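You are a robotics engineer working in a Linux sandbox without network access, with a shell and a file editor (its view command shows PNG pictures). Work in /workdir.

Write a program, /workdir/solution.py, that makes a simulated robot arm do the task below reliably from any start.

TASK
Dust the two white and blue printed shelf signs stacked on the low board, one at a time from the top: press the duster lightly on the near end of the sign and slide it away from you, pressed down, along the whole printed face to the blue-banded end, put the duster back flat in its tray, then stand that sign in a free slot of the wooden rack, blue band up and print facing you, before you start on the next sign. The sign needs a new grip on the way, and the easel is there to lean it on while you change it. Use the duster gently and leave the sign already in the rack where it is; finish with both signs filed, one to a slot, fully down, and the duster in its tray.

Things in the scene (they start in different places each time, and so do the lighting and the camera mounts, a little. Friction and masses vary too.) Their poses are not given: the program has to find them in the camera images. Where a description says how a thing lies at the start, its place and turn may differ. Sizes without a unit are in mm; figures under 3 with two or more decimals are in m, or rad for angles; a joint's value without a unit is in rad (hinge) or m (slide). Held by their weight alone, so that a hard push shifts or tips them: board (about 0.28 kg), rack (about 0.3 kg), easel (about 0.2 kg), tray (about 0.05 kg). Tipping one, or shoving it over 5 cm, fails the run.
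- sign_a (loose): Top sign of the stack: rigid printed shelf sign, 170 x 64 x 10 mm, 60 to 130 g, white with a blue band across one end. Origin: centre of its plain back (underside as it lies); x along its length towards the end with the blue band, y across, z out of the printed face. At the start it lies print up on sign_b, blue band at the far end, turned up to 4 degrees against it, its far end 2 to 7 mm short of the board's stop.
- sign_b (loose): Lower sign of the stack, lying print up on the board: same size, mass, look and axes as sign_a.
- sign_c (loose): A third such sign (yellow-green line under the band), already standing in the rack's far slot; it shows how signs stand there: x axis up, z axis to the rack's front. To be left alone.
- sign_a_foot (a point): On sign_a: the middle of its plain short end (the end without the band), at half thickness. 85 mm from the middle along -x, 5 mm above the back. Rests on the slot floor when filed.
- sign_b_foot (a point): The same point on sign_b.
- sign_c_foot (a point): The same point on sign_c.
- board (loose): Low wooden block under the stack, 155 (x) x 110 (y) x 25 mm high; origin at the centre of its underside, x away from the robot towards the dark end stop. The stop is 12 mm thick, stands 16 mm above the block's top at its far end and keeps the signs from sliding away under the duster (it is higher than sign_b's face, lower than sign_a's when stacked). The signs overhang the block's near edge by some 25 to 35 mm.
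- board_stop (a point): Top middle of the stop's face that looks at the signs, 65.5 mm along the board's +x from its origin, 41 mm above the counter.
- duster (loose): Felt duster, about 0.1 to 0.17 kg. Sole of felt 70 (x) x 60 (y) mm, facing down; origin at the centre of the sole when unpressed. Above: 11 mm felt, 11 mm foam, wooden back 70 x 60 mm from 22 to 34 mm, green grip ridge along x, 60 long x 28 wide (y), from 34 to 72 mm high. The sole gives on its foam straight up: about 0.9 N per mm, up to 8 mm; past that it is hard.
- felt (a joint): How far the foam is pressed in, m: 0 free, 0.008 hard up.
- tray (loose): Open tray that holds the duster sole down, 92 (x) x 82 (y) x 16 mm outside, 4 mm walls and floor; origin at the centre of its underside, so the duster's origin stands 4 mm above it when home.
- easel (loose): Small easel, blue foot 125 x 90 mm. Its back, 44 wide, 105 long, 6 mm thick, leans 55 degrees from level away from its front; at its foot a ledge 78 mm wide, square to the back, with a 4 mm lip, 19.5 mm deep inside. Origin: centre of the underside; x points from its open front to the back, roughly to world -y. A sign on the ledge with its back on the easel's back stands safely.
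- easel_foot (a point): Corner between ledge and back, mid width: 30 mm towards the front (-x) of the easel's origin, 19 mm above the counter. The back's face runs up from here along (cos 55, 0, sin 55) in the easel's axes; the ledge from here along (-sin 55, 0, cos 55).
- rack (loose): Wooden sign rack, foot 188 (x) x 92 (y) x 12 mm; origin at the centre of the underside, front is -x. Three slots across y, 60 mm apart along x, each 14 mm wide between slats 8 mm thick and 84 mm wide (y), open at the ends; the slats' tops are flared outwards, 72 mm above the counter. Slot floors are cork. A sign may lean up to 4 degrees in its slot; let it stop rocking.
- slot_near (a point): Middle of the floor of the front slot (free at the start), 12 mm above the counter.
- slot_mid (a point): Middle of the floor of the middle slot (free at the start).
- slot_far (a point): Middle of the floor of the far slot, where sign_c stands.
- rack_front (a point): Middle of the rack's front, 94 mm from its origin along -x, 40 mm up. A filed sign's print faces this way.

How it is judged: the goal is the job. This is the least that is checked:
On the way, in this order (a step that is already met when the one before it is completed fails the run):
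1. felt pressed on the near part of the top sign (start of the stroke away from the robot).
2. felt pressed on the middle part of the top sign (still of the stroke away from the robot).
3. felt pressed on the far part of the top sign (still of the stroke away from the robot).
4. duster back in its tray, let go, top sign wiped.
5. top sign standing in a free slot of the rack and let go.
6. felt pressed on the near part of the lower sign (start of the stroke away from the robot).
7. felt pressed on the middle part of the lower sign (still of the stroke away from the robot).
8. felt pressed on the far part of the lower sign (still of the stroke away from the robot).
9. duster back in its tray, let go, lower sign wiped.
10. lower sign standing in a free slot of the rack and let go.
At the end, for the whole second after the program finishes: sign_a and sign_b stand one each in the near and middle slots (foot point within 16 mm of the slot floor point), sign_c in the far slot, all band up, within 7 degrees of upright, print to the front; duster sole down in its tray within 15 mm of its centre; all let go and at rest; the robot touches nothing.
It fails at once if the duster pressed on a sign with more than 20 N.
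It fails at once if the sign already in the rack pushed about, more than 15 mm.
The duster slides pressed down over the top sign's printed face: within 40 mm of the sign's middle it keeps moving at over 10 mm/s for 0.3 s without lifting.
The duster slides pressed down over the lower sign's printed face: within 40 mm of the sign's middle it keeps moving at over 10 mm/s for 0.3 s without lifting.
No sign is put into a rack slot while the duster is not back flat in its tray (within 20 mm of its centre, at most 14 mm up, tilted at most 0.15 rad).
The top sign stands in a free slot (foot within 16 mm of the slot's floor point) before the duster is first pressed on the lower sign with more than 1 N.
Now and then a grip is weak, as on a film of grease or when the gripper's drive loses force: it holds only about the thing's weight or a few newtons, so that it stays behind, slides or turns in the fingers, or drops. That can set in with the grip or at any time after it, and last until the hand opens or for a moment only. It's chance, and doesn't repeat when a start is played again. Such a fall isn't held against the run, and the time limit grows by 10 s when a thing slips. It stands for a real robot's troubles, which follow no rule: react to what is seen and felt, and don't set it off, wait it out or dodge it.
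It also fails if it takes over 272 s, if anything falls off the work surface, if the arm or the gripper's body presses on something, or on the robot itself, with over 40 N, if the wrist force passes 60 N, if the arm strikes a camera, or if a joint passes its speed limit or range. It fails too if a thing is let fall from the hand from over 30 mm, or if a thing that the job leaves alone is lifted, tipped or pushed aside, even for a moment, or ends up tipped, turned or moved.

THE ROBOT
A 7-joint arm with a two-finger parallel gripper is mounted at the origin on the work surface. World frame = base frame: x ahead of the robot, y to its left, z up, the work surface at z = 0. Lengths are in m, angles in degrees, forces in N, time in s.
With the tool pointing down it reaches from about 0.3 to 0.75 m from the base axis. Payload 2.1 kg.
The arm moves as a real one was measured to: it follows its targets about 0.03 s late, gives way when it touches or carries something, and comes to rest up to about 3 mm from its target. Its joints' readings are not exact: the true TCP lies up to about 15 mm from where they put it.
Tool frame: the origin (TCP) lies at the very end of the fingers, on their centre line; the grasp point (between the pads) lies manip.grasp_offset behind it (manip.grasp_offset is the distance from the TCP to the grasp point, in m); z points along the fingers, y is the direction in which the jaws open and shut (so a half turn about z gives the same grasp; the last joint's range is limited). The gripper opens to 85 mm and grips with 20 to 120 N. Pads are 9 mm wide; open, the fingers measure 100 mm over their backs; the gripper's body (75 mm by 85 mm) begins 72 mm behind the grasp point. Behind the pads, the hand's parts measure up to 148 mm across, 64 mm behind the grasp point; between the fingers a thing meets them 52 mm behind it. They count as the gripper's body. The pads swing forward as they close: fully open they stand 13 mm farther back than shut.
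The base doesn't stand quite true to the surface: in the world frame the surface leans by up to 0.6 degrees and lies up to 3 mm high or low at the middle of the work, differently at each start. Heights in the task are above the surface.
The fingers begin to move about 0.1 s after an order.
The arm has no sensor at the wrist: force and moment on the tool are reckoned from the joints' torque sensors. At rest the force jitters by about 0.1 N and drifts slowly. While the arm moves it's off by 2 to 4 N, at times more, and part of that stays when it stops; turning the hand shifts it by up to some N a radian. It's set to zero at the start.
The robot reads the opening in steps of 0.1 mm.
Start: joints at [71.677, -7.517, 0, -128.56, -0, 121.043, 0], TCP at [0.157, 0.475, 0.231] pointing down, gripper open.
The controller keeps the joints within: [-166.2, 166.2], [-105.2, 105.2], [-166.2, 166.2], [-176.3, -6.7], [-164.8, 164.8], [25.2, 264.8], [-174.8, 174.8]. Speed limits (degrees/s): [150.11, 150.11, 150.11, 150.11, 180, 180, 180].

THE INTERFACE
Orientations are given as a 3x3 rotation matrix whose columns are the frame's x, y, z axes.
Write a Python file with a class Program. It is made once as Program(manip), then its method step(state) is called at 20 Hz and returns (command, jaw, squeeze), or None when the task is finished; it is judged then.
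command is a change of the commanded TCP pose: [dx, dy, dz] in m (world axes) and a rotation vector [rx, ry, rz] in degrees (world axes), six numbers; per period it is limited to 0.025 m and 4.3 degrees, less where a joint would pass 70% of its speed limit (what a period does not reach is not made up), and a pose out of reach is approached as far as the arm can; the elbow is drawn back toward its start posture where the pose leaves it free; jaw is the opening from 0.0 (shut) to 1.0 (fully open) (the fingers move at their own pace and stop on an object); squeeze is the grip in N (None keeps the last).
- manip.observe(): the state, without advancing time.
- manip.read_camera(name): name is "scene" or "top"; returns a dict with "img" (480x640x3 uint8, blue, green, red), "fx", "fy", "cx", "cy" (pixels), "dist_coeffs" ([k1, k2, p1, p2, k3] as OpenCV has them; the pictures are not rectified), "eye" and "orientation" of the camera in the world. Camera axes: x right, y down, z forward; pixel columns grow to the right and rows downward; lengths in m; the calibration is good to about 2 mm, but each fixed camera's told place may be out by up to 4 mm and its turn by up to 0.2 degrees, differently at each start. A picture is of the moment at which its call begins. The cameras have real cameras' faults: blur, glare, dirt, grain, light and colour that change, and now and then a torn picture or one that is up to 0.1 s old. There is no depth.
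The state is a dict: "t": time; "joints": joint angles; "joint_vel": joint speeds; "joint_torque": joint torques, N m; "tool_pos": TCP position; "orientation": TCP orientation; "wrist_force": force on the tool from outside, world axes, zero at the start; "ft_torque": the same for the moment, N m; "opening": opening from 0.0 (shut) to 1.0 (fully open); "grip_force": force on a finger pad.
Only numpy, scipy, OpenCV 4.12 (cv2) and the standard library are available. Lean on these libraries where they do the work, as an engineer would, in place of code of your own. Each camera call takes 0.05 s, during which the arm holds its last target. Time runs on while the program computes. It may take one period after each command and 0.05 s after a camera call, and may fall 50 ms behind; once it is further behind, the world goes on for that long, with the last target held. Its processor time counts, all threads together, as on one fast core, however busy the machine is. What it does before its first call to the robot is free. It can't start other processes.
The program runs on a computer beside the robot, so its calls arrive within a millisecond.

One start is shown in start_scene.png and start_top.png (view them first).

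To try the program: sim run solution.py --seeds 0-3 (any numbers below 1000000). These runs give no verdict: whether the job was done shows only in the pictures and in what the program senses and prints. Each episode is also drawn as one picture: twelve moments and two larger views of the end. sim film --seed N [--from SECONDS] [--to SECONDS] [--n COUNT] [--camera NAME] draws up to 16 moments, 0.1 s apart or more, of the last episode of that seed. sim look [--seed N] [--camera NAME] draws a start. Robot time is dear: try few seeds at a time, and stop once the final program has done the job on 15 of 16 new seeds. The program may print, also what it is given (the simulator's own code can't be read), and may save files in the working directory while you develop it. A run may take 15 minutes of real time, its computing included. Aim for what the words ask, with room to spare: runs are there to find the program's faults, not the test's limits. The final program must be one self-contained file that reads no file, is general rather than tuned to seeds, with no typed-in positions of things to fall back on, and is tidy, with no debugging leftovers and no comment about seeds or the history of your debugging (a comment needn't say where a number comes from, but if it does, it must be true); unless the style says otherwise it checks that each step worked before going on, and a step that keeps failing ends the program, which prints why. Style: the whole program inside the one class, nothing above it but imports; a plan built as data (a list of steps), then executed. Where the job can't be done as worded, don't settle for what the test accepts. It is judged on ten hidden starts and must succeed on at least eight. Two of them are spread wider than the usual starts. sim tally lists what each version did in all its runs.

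View /workdir/start_scene.png

View /workdir/start_top.png

```bash
cd /workdir; ls -la; sim --help; sim run --help; sim look --help; sim film --help; nproc; python3 -c "import cv2,scipy;print(cv2.__version__,scipy.__version__)"; python3 -c "import matplotlib"
```

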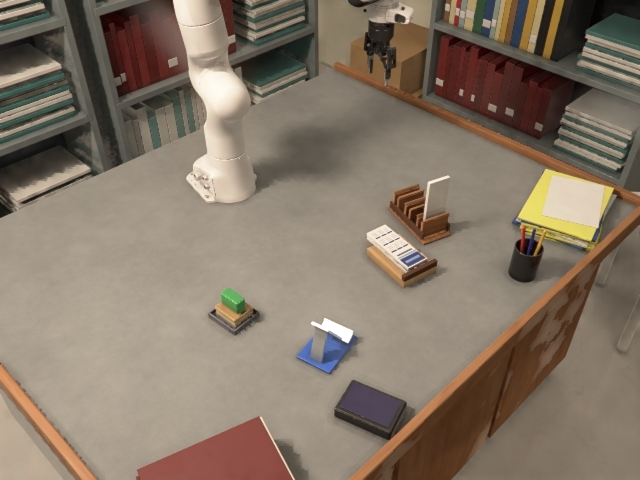

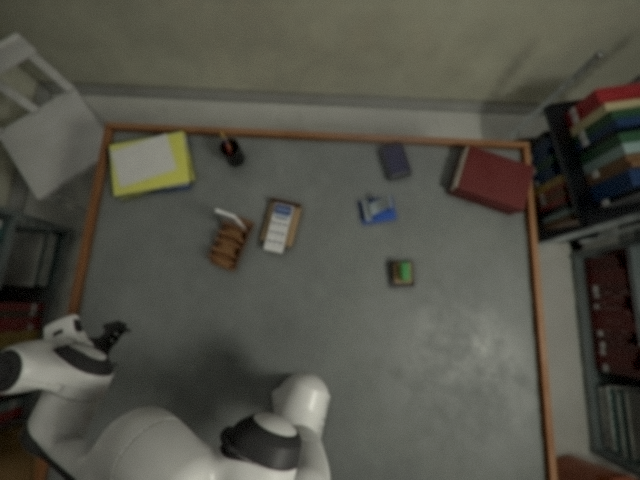

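```text
total 768
drwxr-xr-x  3 agent agent   4096 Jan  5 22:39 .
drwxr-xr-x 23 root  root    4096 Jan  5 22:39 ..
drwxr-xr-x  2 agent agent   4096 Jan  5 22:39 pics
-rw-r--r--  1 agent agent 367499 Jan  1  1970 start_scene.png
-rw-r--r--  1 agent agent 404181 Jan  1  1970 start_top.png
usage: sim [-h] {run,look,film,tally} ...

positional arguments:
  {run,look,film,tally}

options:
  -h, --help            show this help message and exit
usage: sim run [-h] [--seeds SEEDS] [--film] program

positional arguments:
  program

options:
  -h, --help     show this help message and exit
  --seeds SEEDS
  --film
usage: sim look [-h] [--seed SEED] [--camera CAMERA]

options:
  -h, --help       show this help message and exit
  --seed SEED
  --camera CAMERA
usage: sim film [-h] [--seed SEED] [--from START] [--to STOP] [--n N]
                [--camera CAMERA]

options:
  -h, --help       show this help message and exit
  --seed SEED
  --from START
  --to STOP
  --n N
  --camera CAMERA
4
4.12.0 1.16.1
Traceback (most recent call last):
  File "<string>", line 1, in <module>
    import matplotlib
ModuleNotFoundError: No module named 'matplotlib'
```

```bash
cd /workdir; ls -la . pics; sim tally; for s in 1 2 3; do sim look --seed $s; done; sim look --seed 1 --camera top; ls pics
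```

```text
.:
total 768
drwxr-xr-x  3 agent agent   4096 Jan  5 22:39 .
drwxr-xr-x 23 root  root    4096 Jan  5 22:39 ..
drwxr-xr-x  2 agent agent   4096 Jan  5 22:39 pics
-rw-r--r--  1 agent agent 367499 Jan  1  1970 start_scene.png
-rw-r--r--  1 agent agent 404181 Jan  1  1970 start_top.png

pics:
total 8
drwxr-xr-x 2 agent agent 4096 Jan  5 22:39 .
drwxr-xr-x 3 agent agent 4096 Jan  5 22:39 ..
no runs yet
picture: /workdir/pics/look_1.png
picture: /workdir/pics/look_2.png
picture: /workdir/pics/look_3.png
picture: /workdir/pics/look_4.png
look_1.png
look_2.png
look_3.png
look_4.png
```

View /workdir/pics/look_1.png

View /workdir/pics/look_2.png

View /workdir/pics/look_4.png

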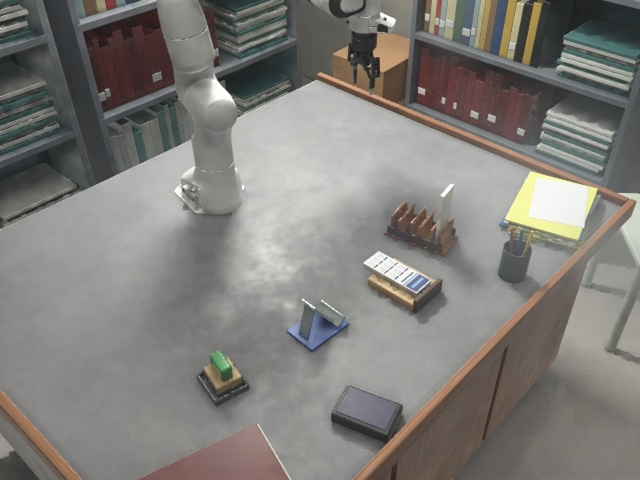

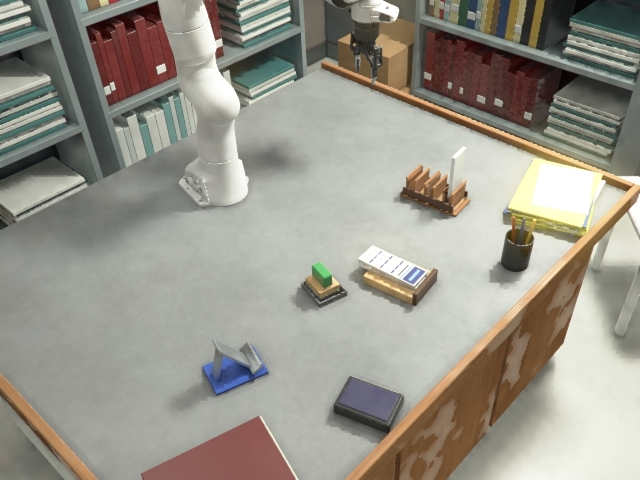

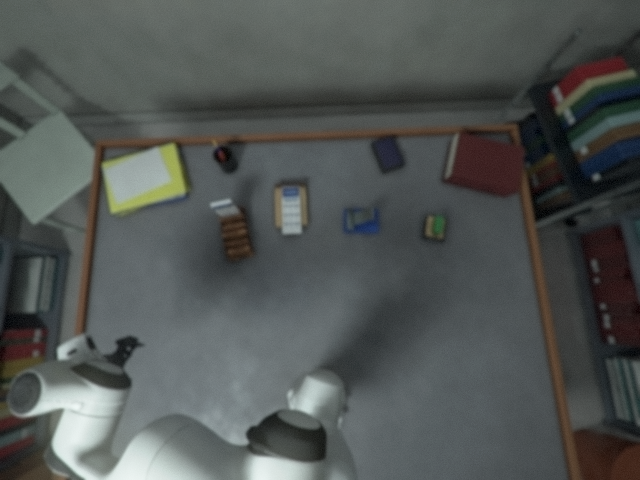

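```bash
cd /workdir; mkdir -p data dev; cat > dev/cap.py <<'E'
import numpy as np, pickle, os, time
class Program:
    def __init__(s, manip):
        s.m=manip
    def step(s, st):
        d={'scene':[s.m.read_camera('scene') for i in range(6)],'top':[s.m.read_camera('top') for i in range(6)],'st':st}
        n='data/cap_%d.pkl'%time.time_ns()
        pickle.dump(d,open(n,'wb'))
        print(n, s.m.grasp_offset, st, [a for a in dir(s.m) if a[0]!='_'])
        for c in ('scene','top'): print({k:v for k,v in d[c][0].items() if k!='img'})
        return None
E
time sim run dev/cap.py --seeds 0-1; ls data pics
```

```text
seed 0: ran (1.9 s)
  peaks (forces smoothed over 0.04 s; joint_speed as a share of its limit): {'wrist_N': 0.03, 'joint_speed': 0.0}
  printed:
    data/cap_1799215134663124750.pkl 0.0187 {'t': 0.0, 'joints': array([ 7.16763770e+01, -7.57544271e+00,  1.21672790e-03, -1.28692327e+02,
           -1.70509085e-03,  1.21004430e+02,  1.20764164e-03]), 'joint_vel': array([-0.05382067, -0.02625499, -0.04088884,  0.01088682,  0.02861259,
            0.09502398, -0.00014   ]), 'joint_torque': array([ -0.08814405, -26.76088975,  -0.17586174,  23.96347123,
             0.6749555 ,   2.71465488,  -0.03833935]), 'tool_pos': array([0.15684809, 0.47362227, 0.23070374]), 'orientation': array([[ 3.14368749e-01,  9.49300764e-01, -5.90126822e-04],
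           [ 9.49298919e-01, -3.14369302e-01, -1.87208554e-03],
           [-1.96268999e-03,  2.83184367e-05, -9.99998074e-01]]), 'wrist_force': array([0., 0., 0.]), 'ft_torque': array([-0.00338372, -0.00218871, -0.00508965]), 'grip_force': 0.0, 'opening': 1.0001170960187353} ['Unreachable', 'grasp_offset', 'observe', 'read_camera']
    {'fx': 662.2, 'fy': 662.2, 'cx': 337.2, 'cy': 257.1, 'dist_coeffs': array([0.0486, 0.    , 0.    , 0.    , 0.    ]), 'eye': array([ 1.34509329, -0.95597481,  1.19798754]), 'orientation': array([[ 0.73413381,  0.45427115, -0.50466351],
           [ 0.67898499, -0.48545978,  0.55073422],
           [ 0.00518884, -0.74697157, -0.66483573]])}
    {'fx': 346.9866666666667, 'fy': 346.9866666666667, 'cx': 322.06, 'cy': 235.42, 'dist_coeffs': array([0., 0., 0., 0., 0.]), 'eye': array([ 0.27124066, -0.05062902,  1.20348179]), 'orientation': array([[-0.02411636, -0.97775711,  0.20834929],
           [-0.99968008,  0.02517566,  0.00243358],
           [-0.00762478, -0.20822394, -0.97805146]])}
seed 1: ran (1.9 s)
  peaks (forces smoothed over 0.04 s; joint_speed as a share of its limit): {'wrist_N': 0.04, 'joint_speed': 0.0}
  printed:
    data/cap_1799215133805788332.pkl 0.0187 {'t': 0.0, 'joints': array([ 7.16771566e+01, -7.57441212e+00,  1.45140451e-04, -1.28692807e+02,
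           -1.58125423e-03,  1.21006251e+02, -3.14075265e-04]), 'joint_vel': array([-0.03861292, -0.0183256 ,  0.04477328,  0.04065003,  0.02436776,
            0.03280995,  0.03272573]), 'joint_torque': array([ -0.24302612, -26.49948742,  -0.33758089,  24.07694097,
             0.71103082,   2.74782963,  -0.03917253]), 'tool_pos': array([0.15685103, 0.47362559, 0.2306937 ]), 'orientation': array([[ 3.14349275e-01,  9.49307212e-01, -5.92535332e-04],
           [ 9.49305379e-01, -3.14349832e-01, -1.86559017e-03],
           [-1.95728158e-03,  2.39499390e-05, -9.99998084e-01]]), 'wrist_force': array([0., 0., 0.]), 'ft_torque': array([ 0.00502252, -0.01149129,  0.00339981]), 'grip_force': 0.0, 'opening': 1.0001170960187353} ['Unreachable', 'grasp_offset', 'observe', 'read_camera']
    {'fx': 662.2, 'fy': 662.2, 'cx': 337.2, 'cy': 257.1, 'dist_coeffs': array([0.0486, 0.    , 0.    , 0.    , 0.    ]), 'eye': array([ 1.35641847, -0.97065502,  1.15745351]), 'orientation': array([[ 7.41233375e-01,  4.33906855e-01, -5.12150296e-01],
           [ 6.71247345e-01, -4.78814164e-01,  5.65830361e-01],
           [ 2.92856668e-04, -7.63191874e-01, -6.46171863e-01]])}
    {'fx': 346.9866666666667, 'fy': 346.9866666666667, 'cx': 322.06, 'cy': 235.42, 'dist_coeffs': array([0., 0., 0., 0., 0.]), 'eye': array([ 0.26614345, -0.03344151,  1.22534958]), 'orientation': array([[-0.04020586, -0.97729419,  0.20803738],
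           [-0.99916408,  0.04086382, -0.00113571],
           [-0.00739128, -0.20790914, -0.97812022]])}
2 run
data:
cap_1799215133805788332.pkl
cap_1799215134663124750.pkl

pics:
look_1.png
look_2.png
look_3.png
look_4.png

real	0m5.570s
user	0m0.028s
sys	0m0.005s
```

```bash
cd /workdir; mv data/cap_1799215134663124750.pkl data/s0.pkl; mv data/cap_*.pkl data/s1.pkl
sed -i 's/print(n, s.m.*/print(n)/; /for c in/d' dev/cap.py
sim run dev/cap.py --seeds 2-15 > o.txt; python3 - <<'E'
import re,os
t=open('o.txt').read()
for s,f in re.findall(r'seed (\d+):.*?(data/cap_\d+.pkl)',t,re.S): os.rename(f,'data/s%s.pkl'%s)
E
cat > dev/mont.py <<'E'
import pickle,cv2,numpy as np
for cam,box,k in (('scene',(160,130,520,430),2),('top',(170,150,470,330),2.4)):
  for g in range(4):
    T=[]
    for s in range(g*4,g*4+4):
        d=pickle.load(open(f'data/s{s}.pkl','rb'))
        im=np.median([f['img'] for f in d[cam]],0).astype(np.uint8)[box[1]:box[3],box[0]:box[2]]
        T.append(cv2.resize(im,None,fx=k,fy=k,interpolation=cv2.INTER_CUBIC))
    cv2.imwrite(f'pics/m_{cam}{g}.png',np.vstack([np.hstack(T[:2]),np.hstack(T[2:])]))
E
python3 dev/mont.py; ls data
```

View /workdir/pics/m_scene0.png

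View /workdir/pics/m_scene1.png

View /workdir/pics/m_scene2.png

View /workdir/pics/m_top1.png

```text
s0.pkl
s1.pkl
s10.pkl
s11.pkl
s12.pkl
s13.pkl
s14.pkl
s15.pkl
s2.pkl
s3.pkl
s4.pkl
s5.pkl
s6.pkl
s7.pkl
s8.pkl
s9.pkl
```

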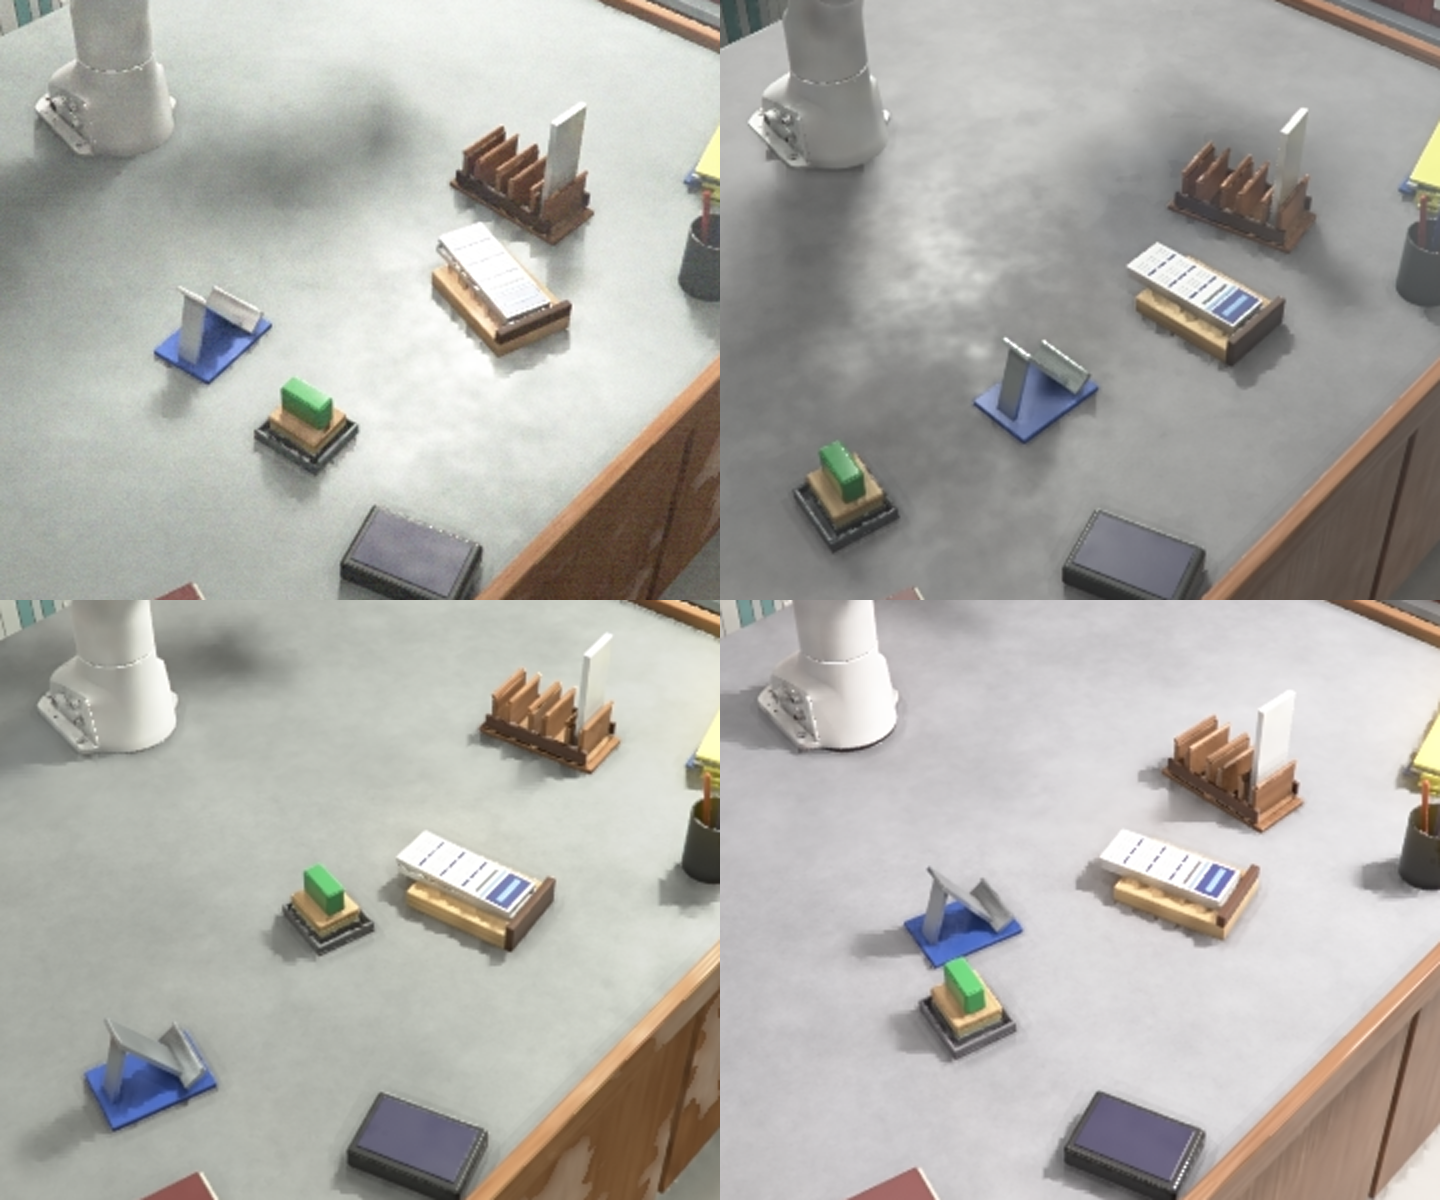

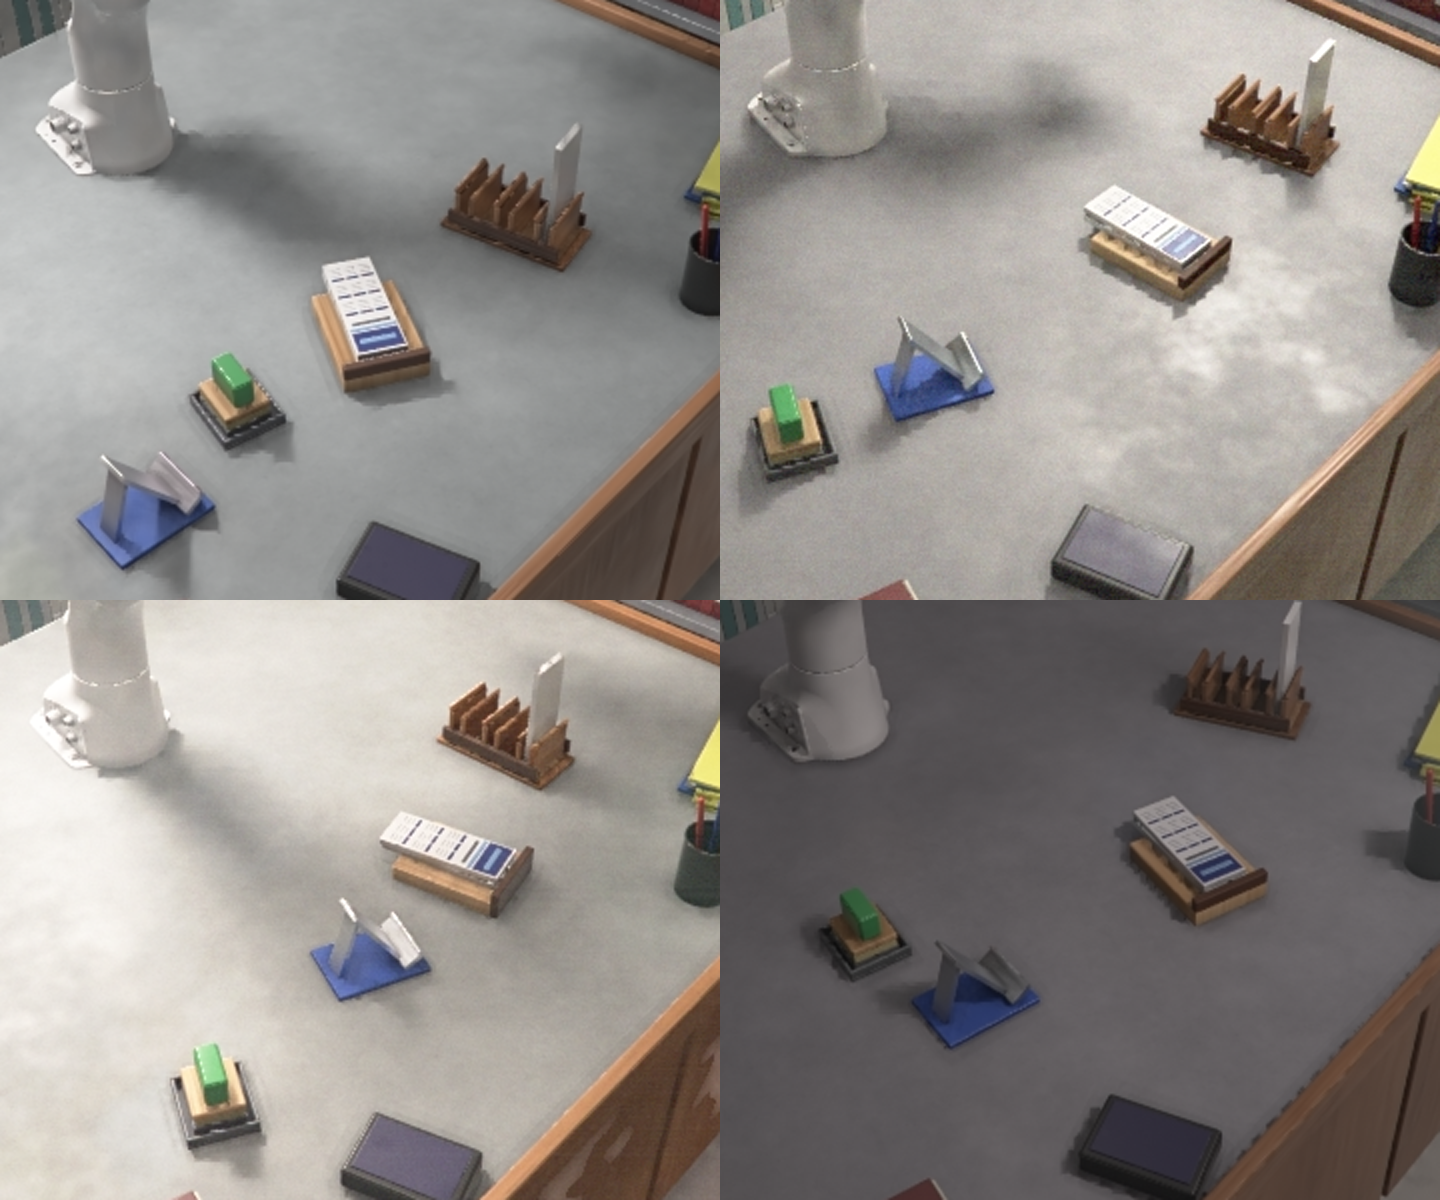

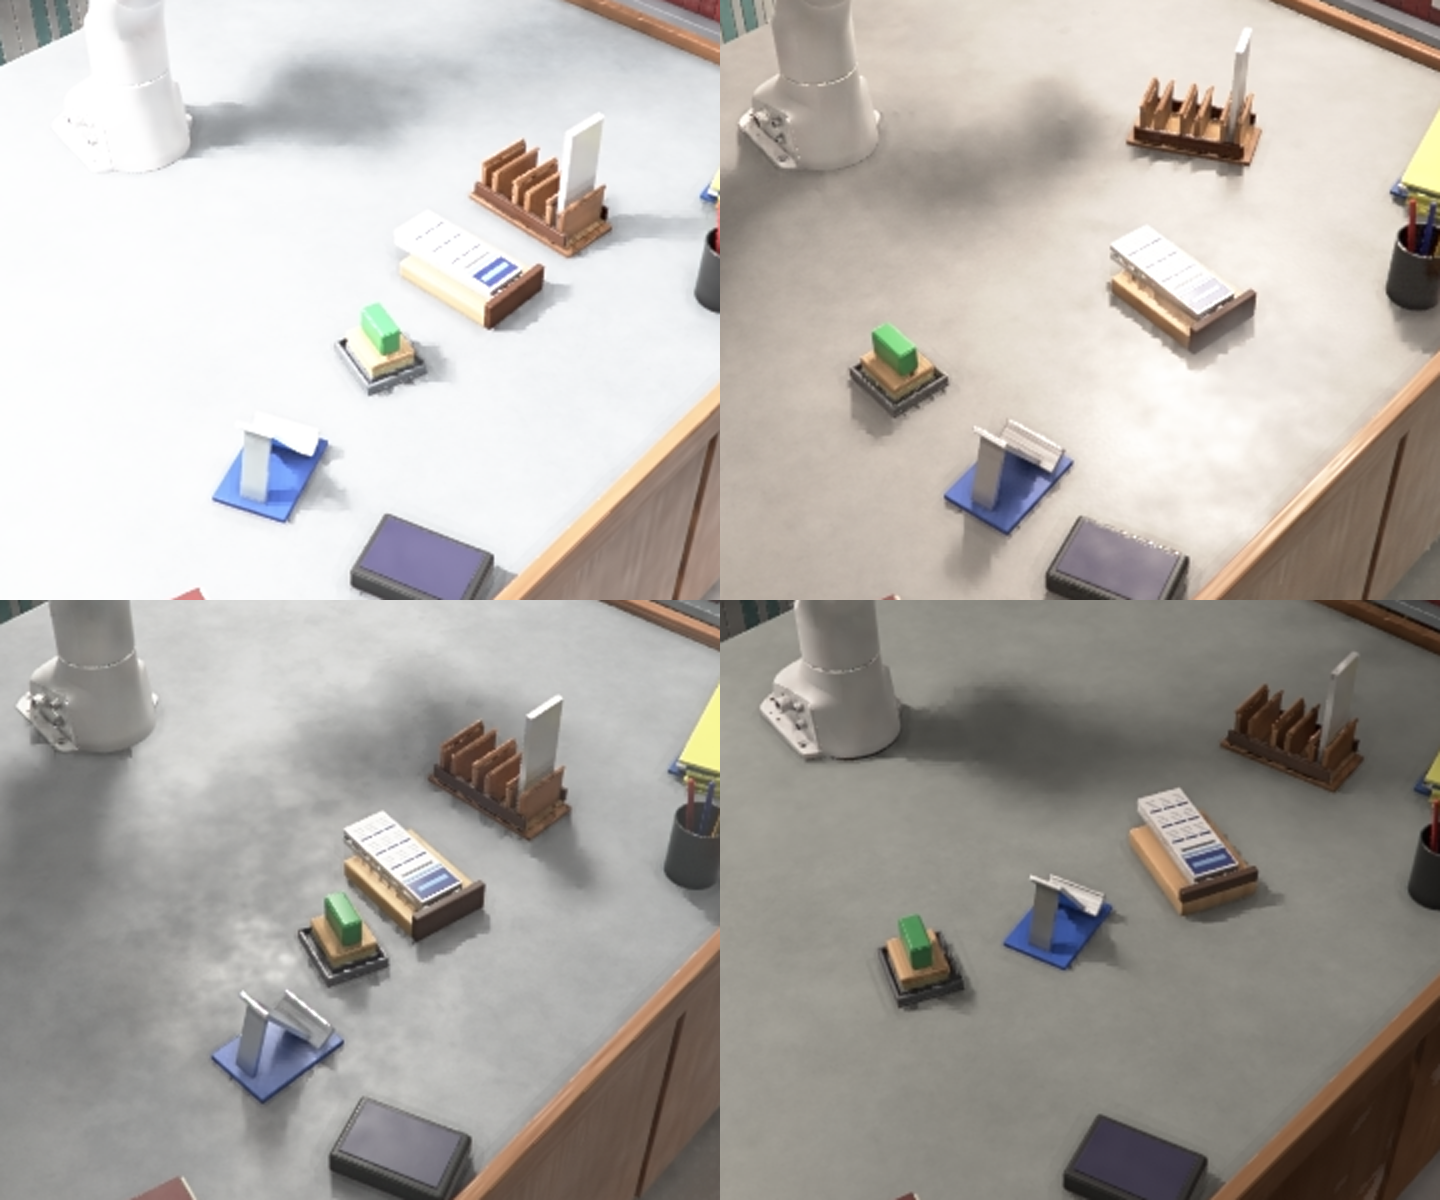

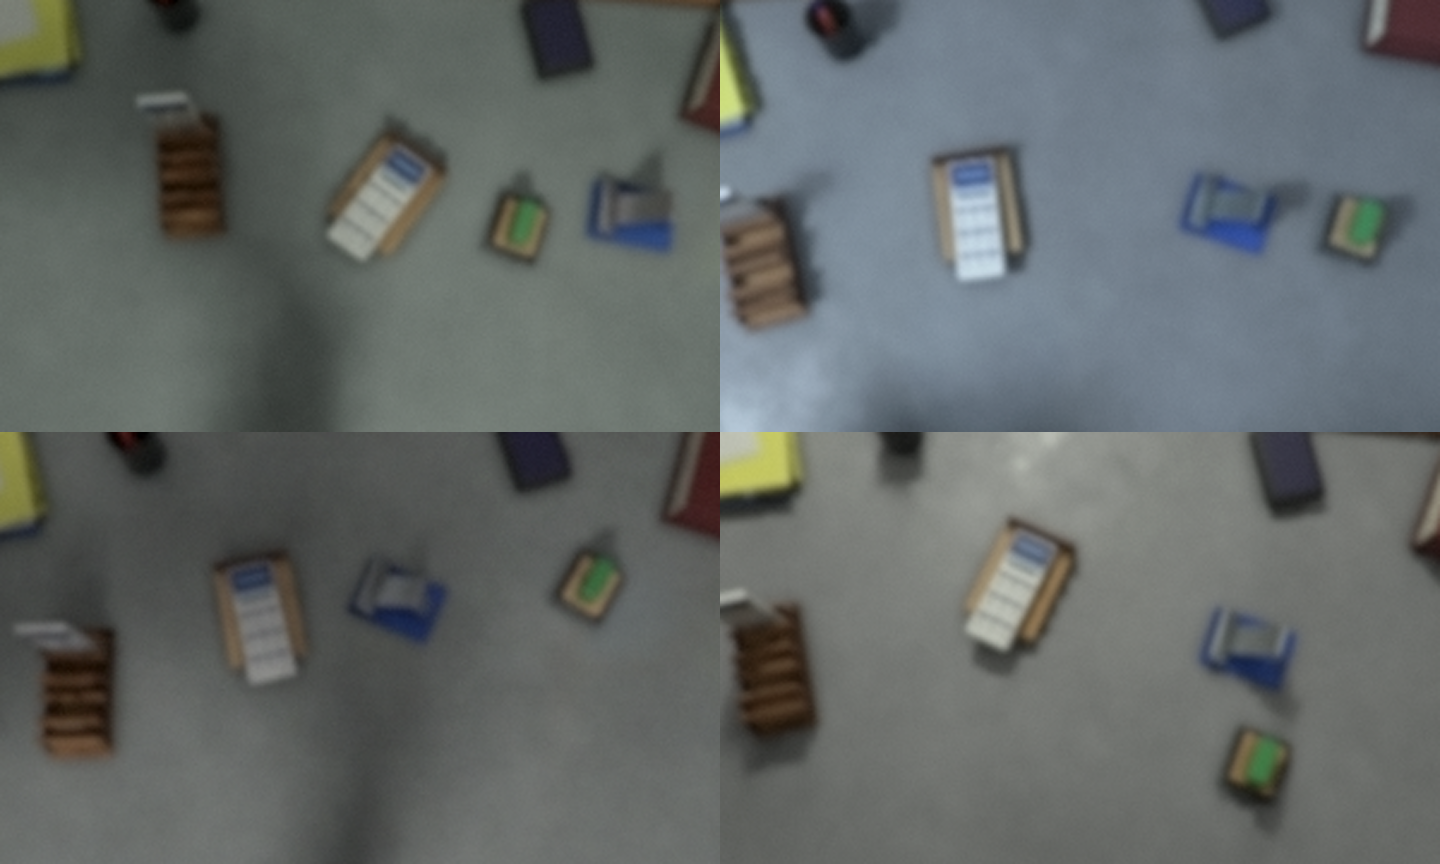

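```bash
cd /workdir; cat > dev/z.py <<'E'
import pickle,cv2,numpy as np
def crop(s,x,y,r=48,cam='scene'):
    d=pickle.load(open(f'data/s{s}.pkl','rb'))
    im=np.mean([f['img'] for f in d[cam]],0).astype(np.uint8)[y-r:y+r,x-r:x+r]
    return cv2.resize(im,(480,480),interpolation=cv2.INTER_CUBIC)
T=[crop(3,418,210),crop(9,398,180),crop(2,435,182),crop(2,235,365,38),crop(9,304,368,38),crop(3,282,288,38),crop(4,345,290),crop(2,398,275),crop(3,284,333,30)]
cv2.imwrite('pics/z.png',np.vstack([np.hstack(T[i:i+3]) for i in (0,3,6)]))
E
python3 dev/z.py; sim film --seed 3 --n 2; sim film --seed 3 --n 1 --camera foo
```

View /workdir/pics/z.png

```text
picture: /workdir/pics/part_0_3.png
refused: cameras: scene, top
```

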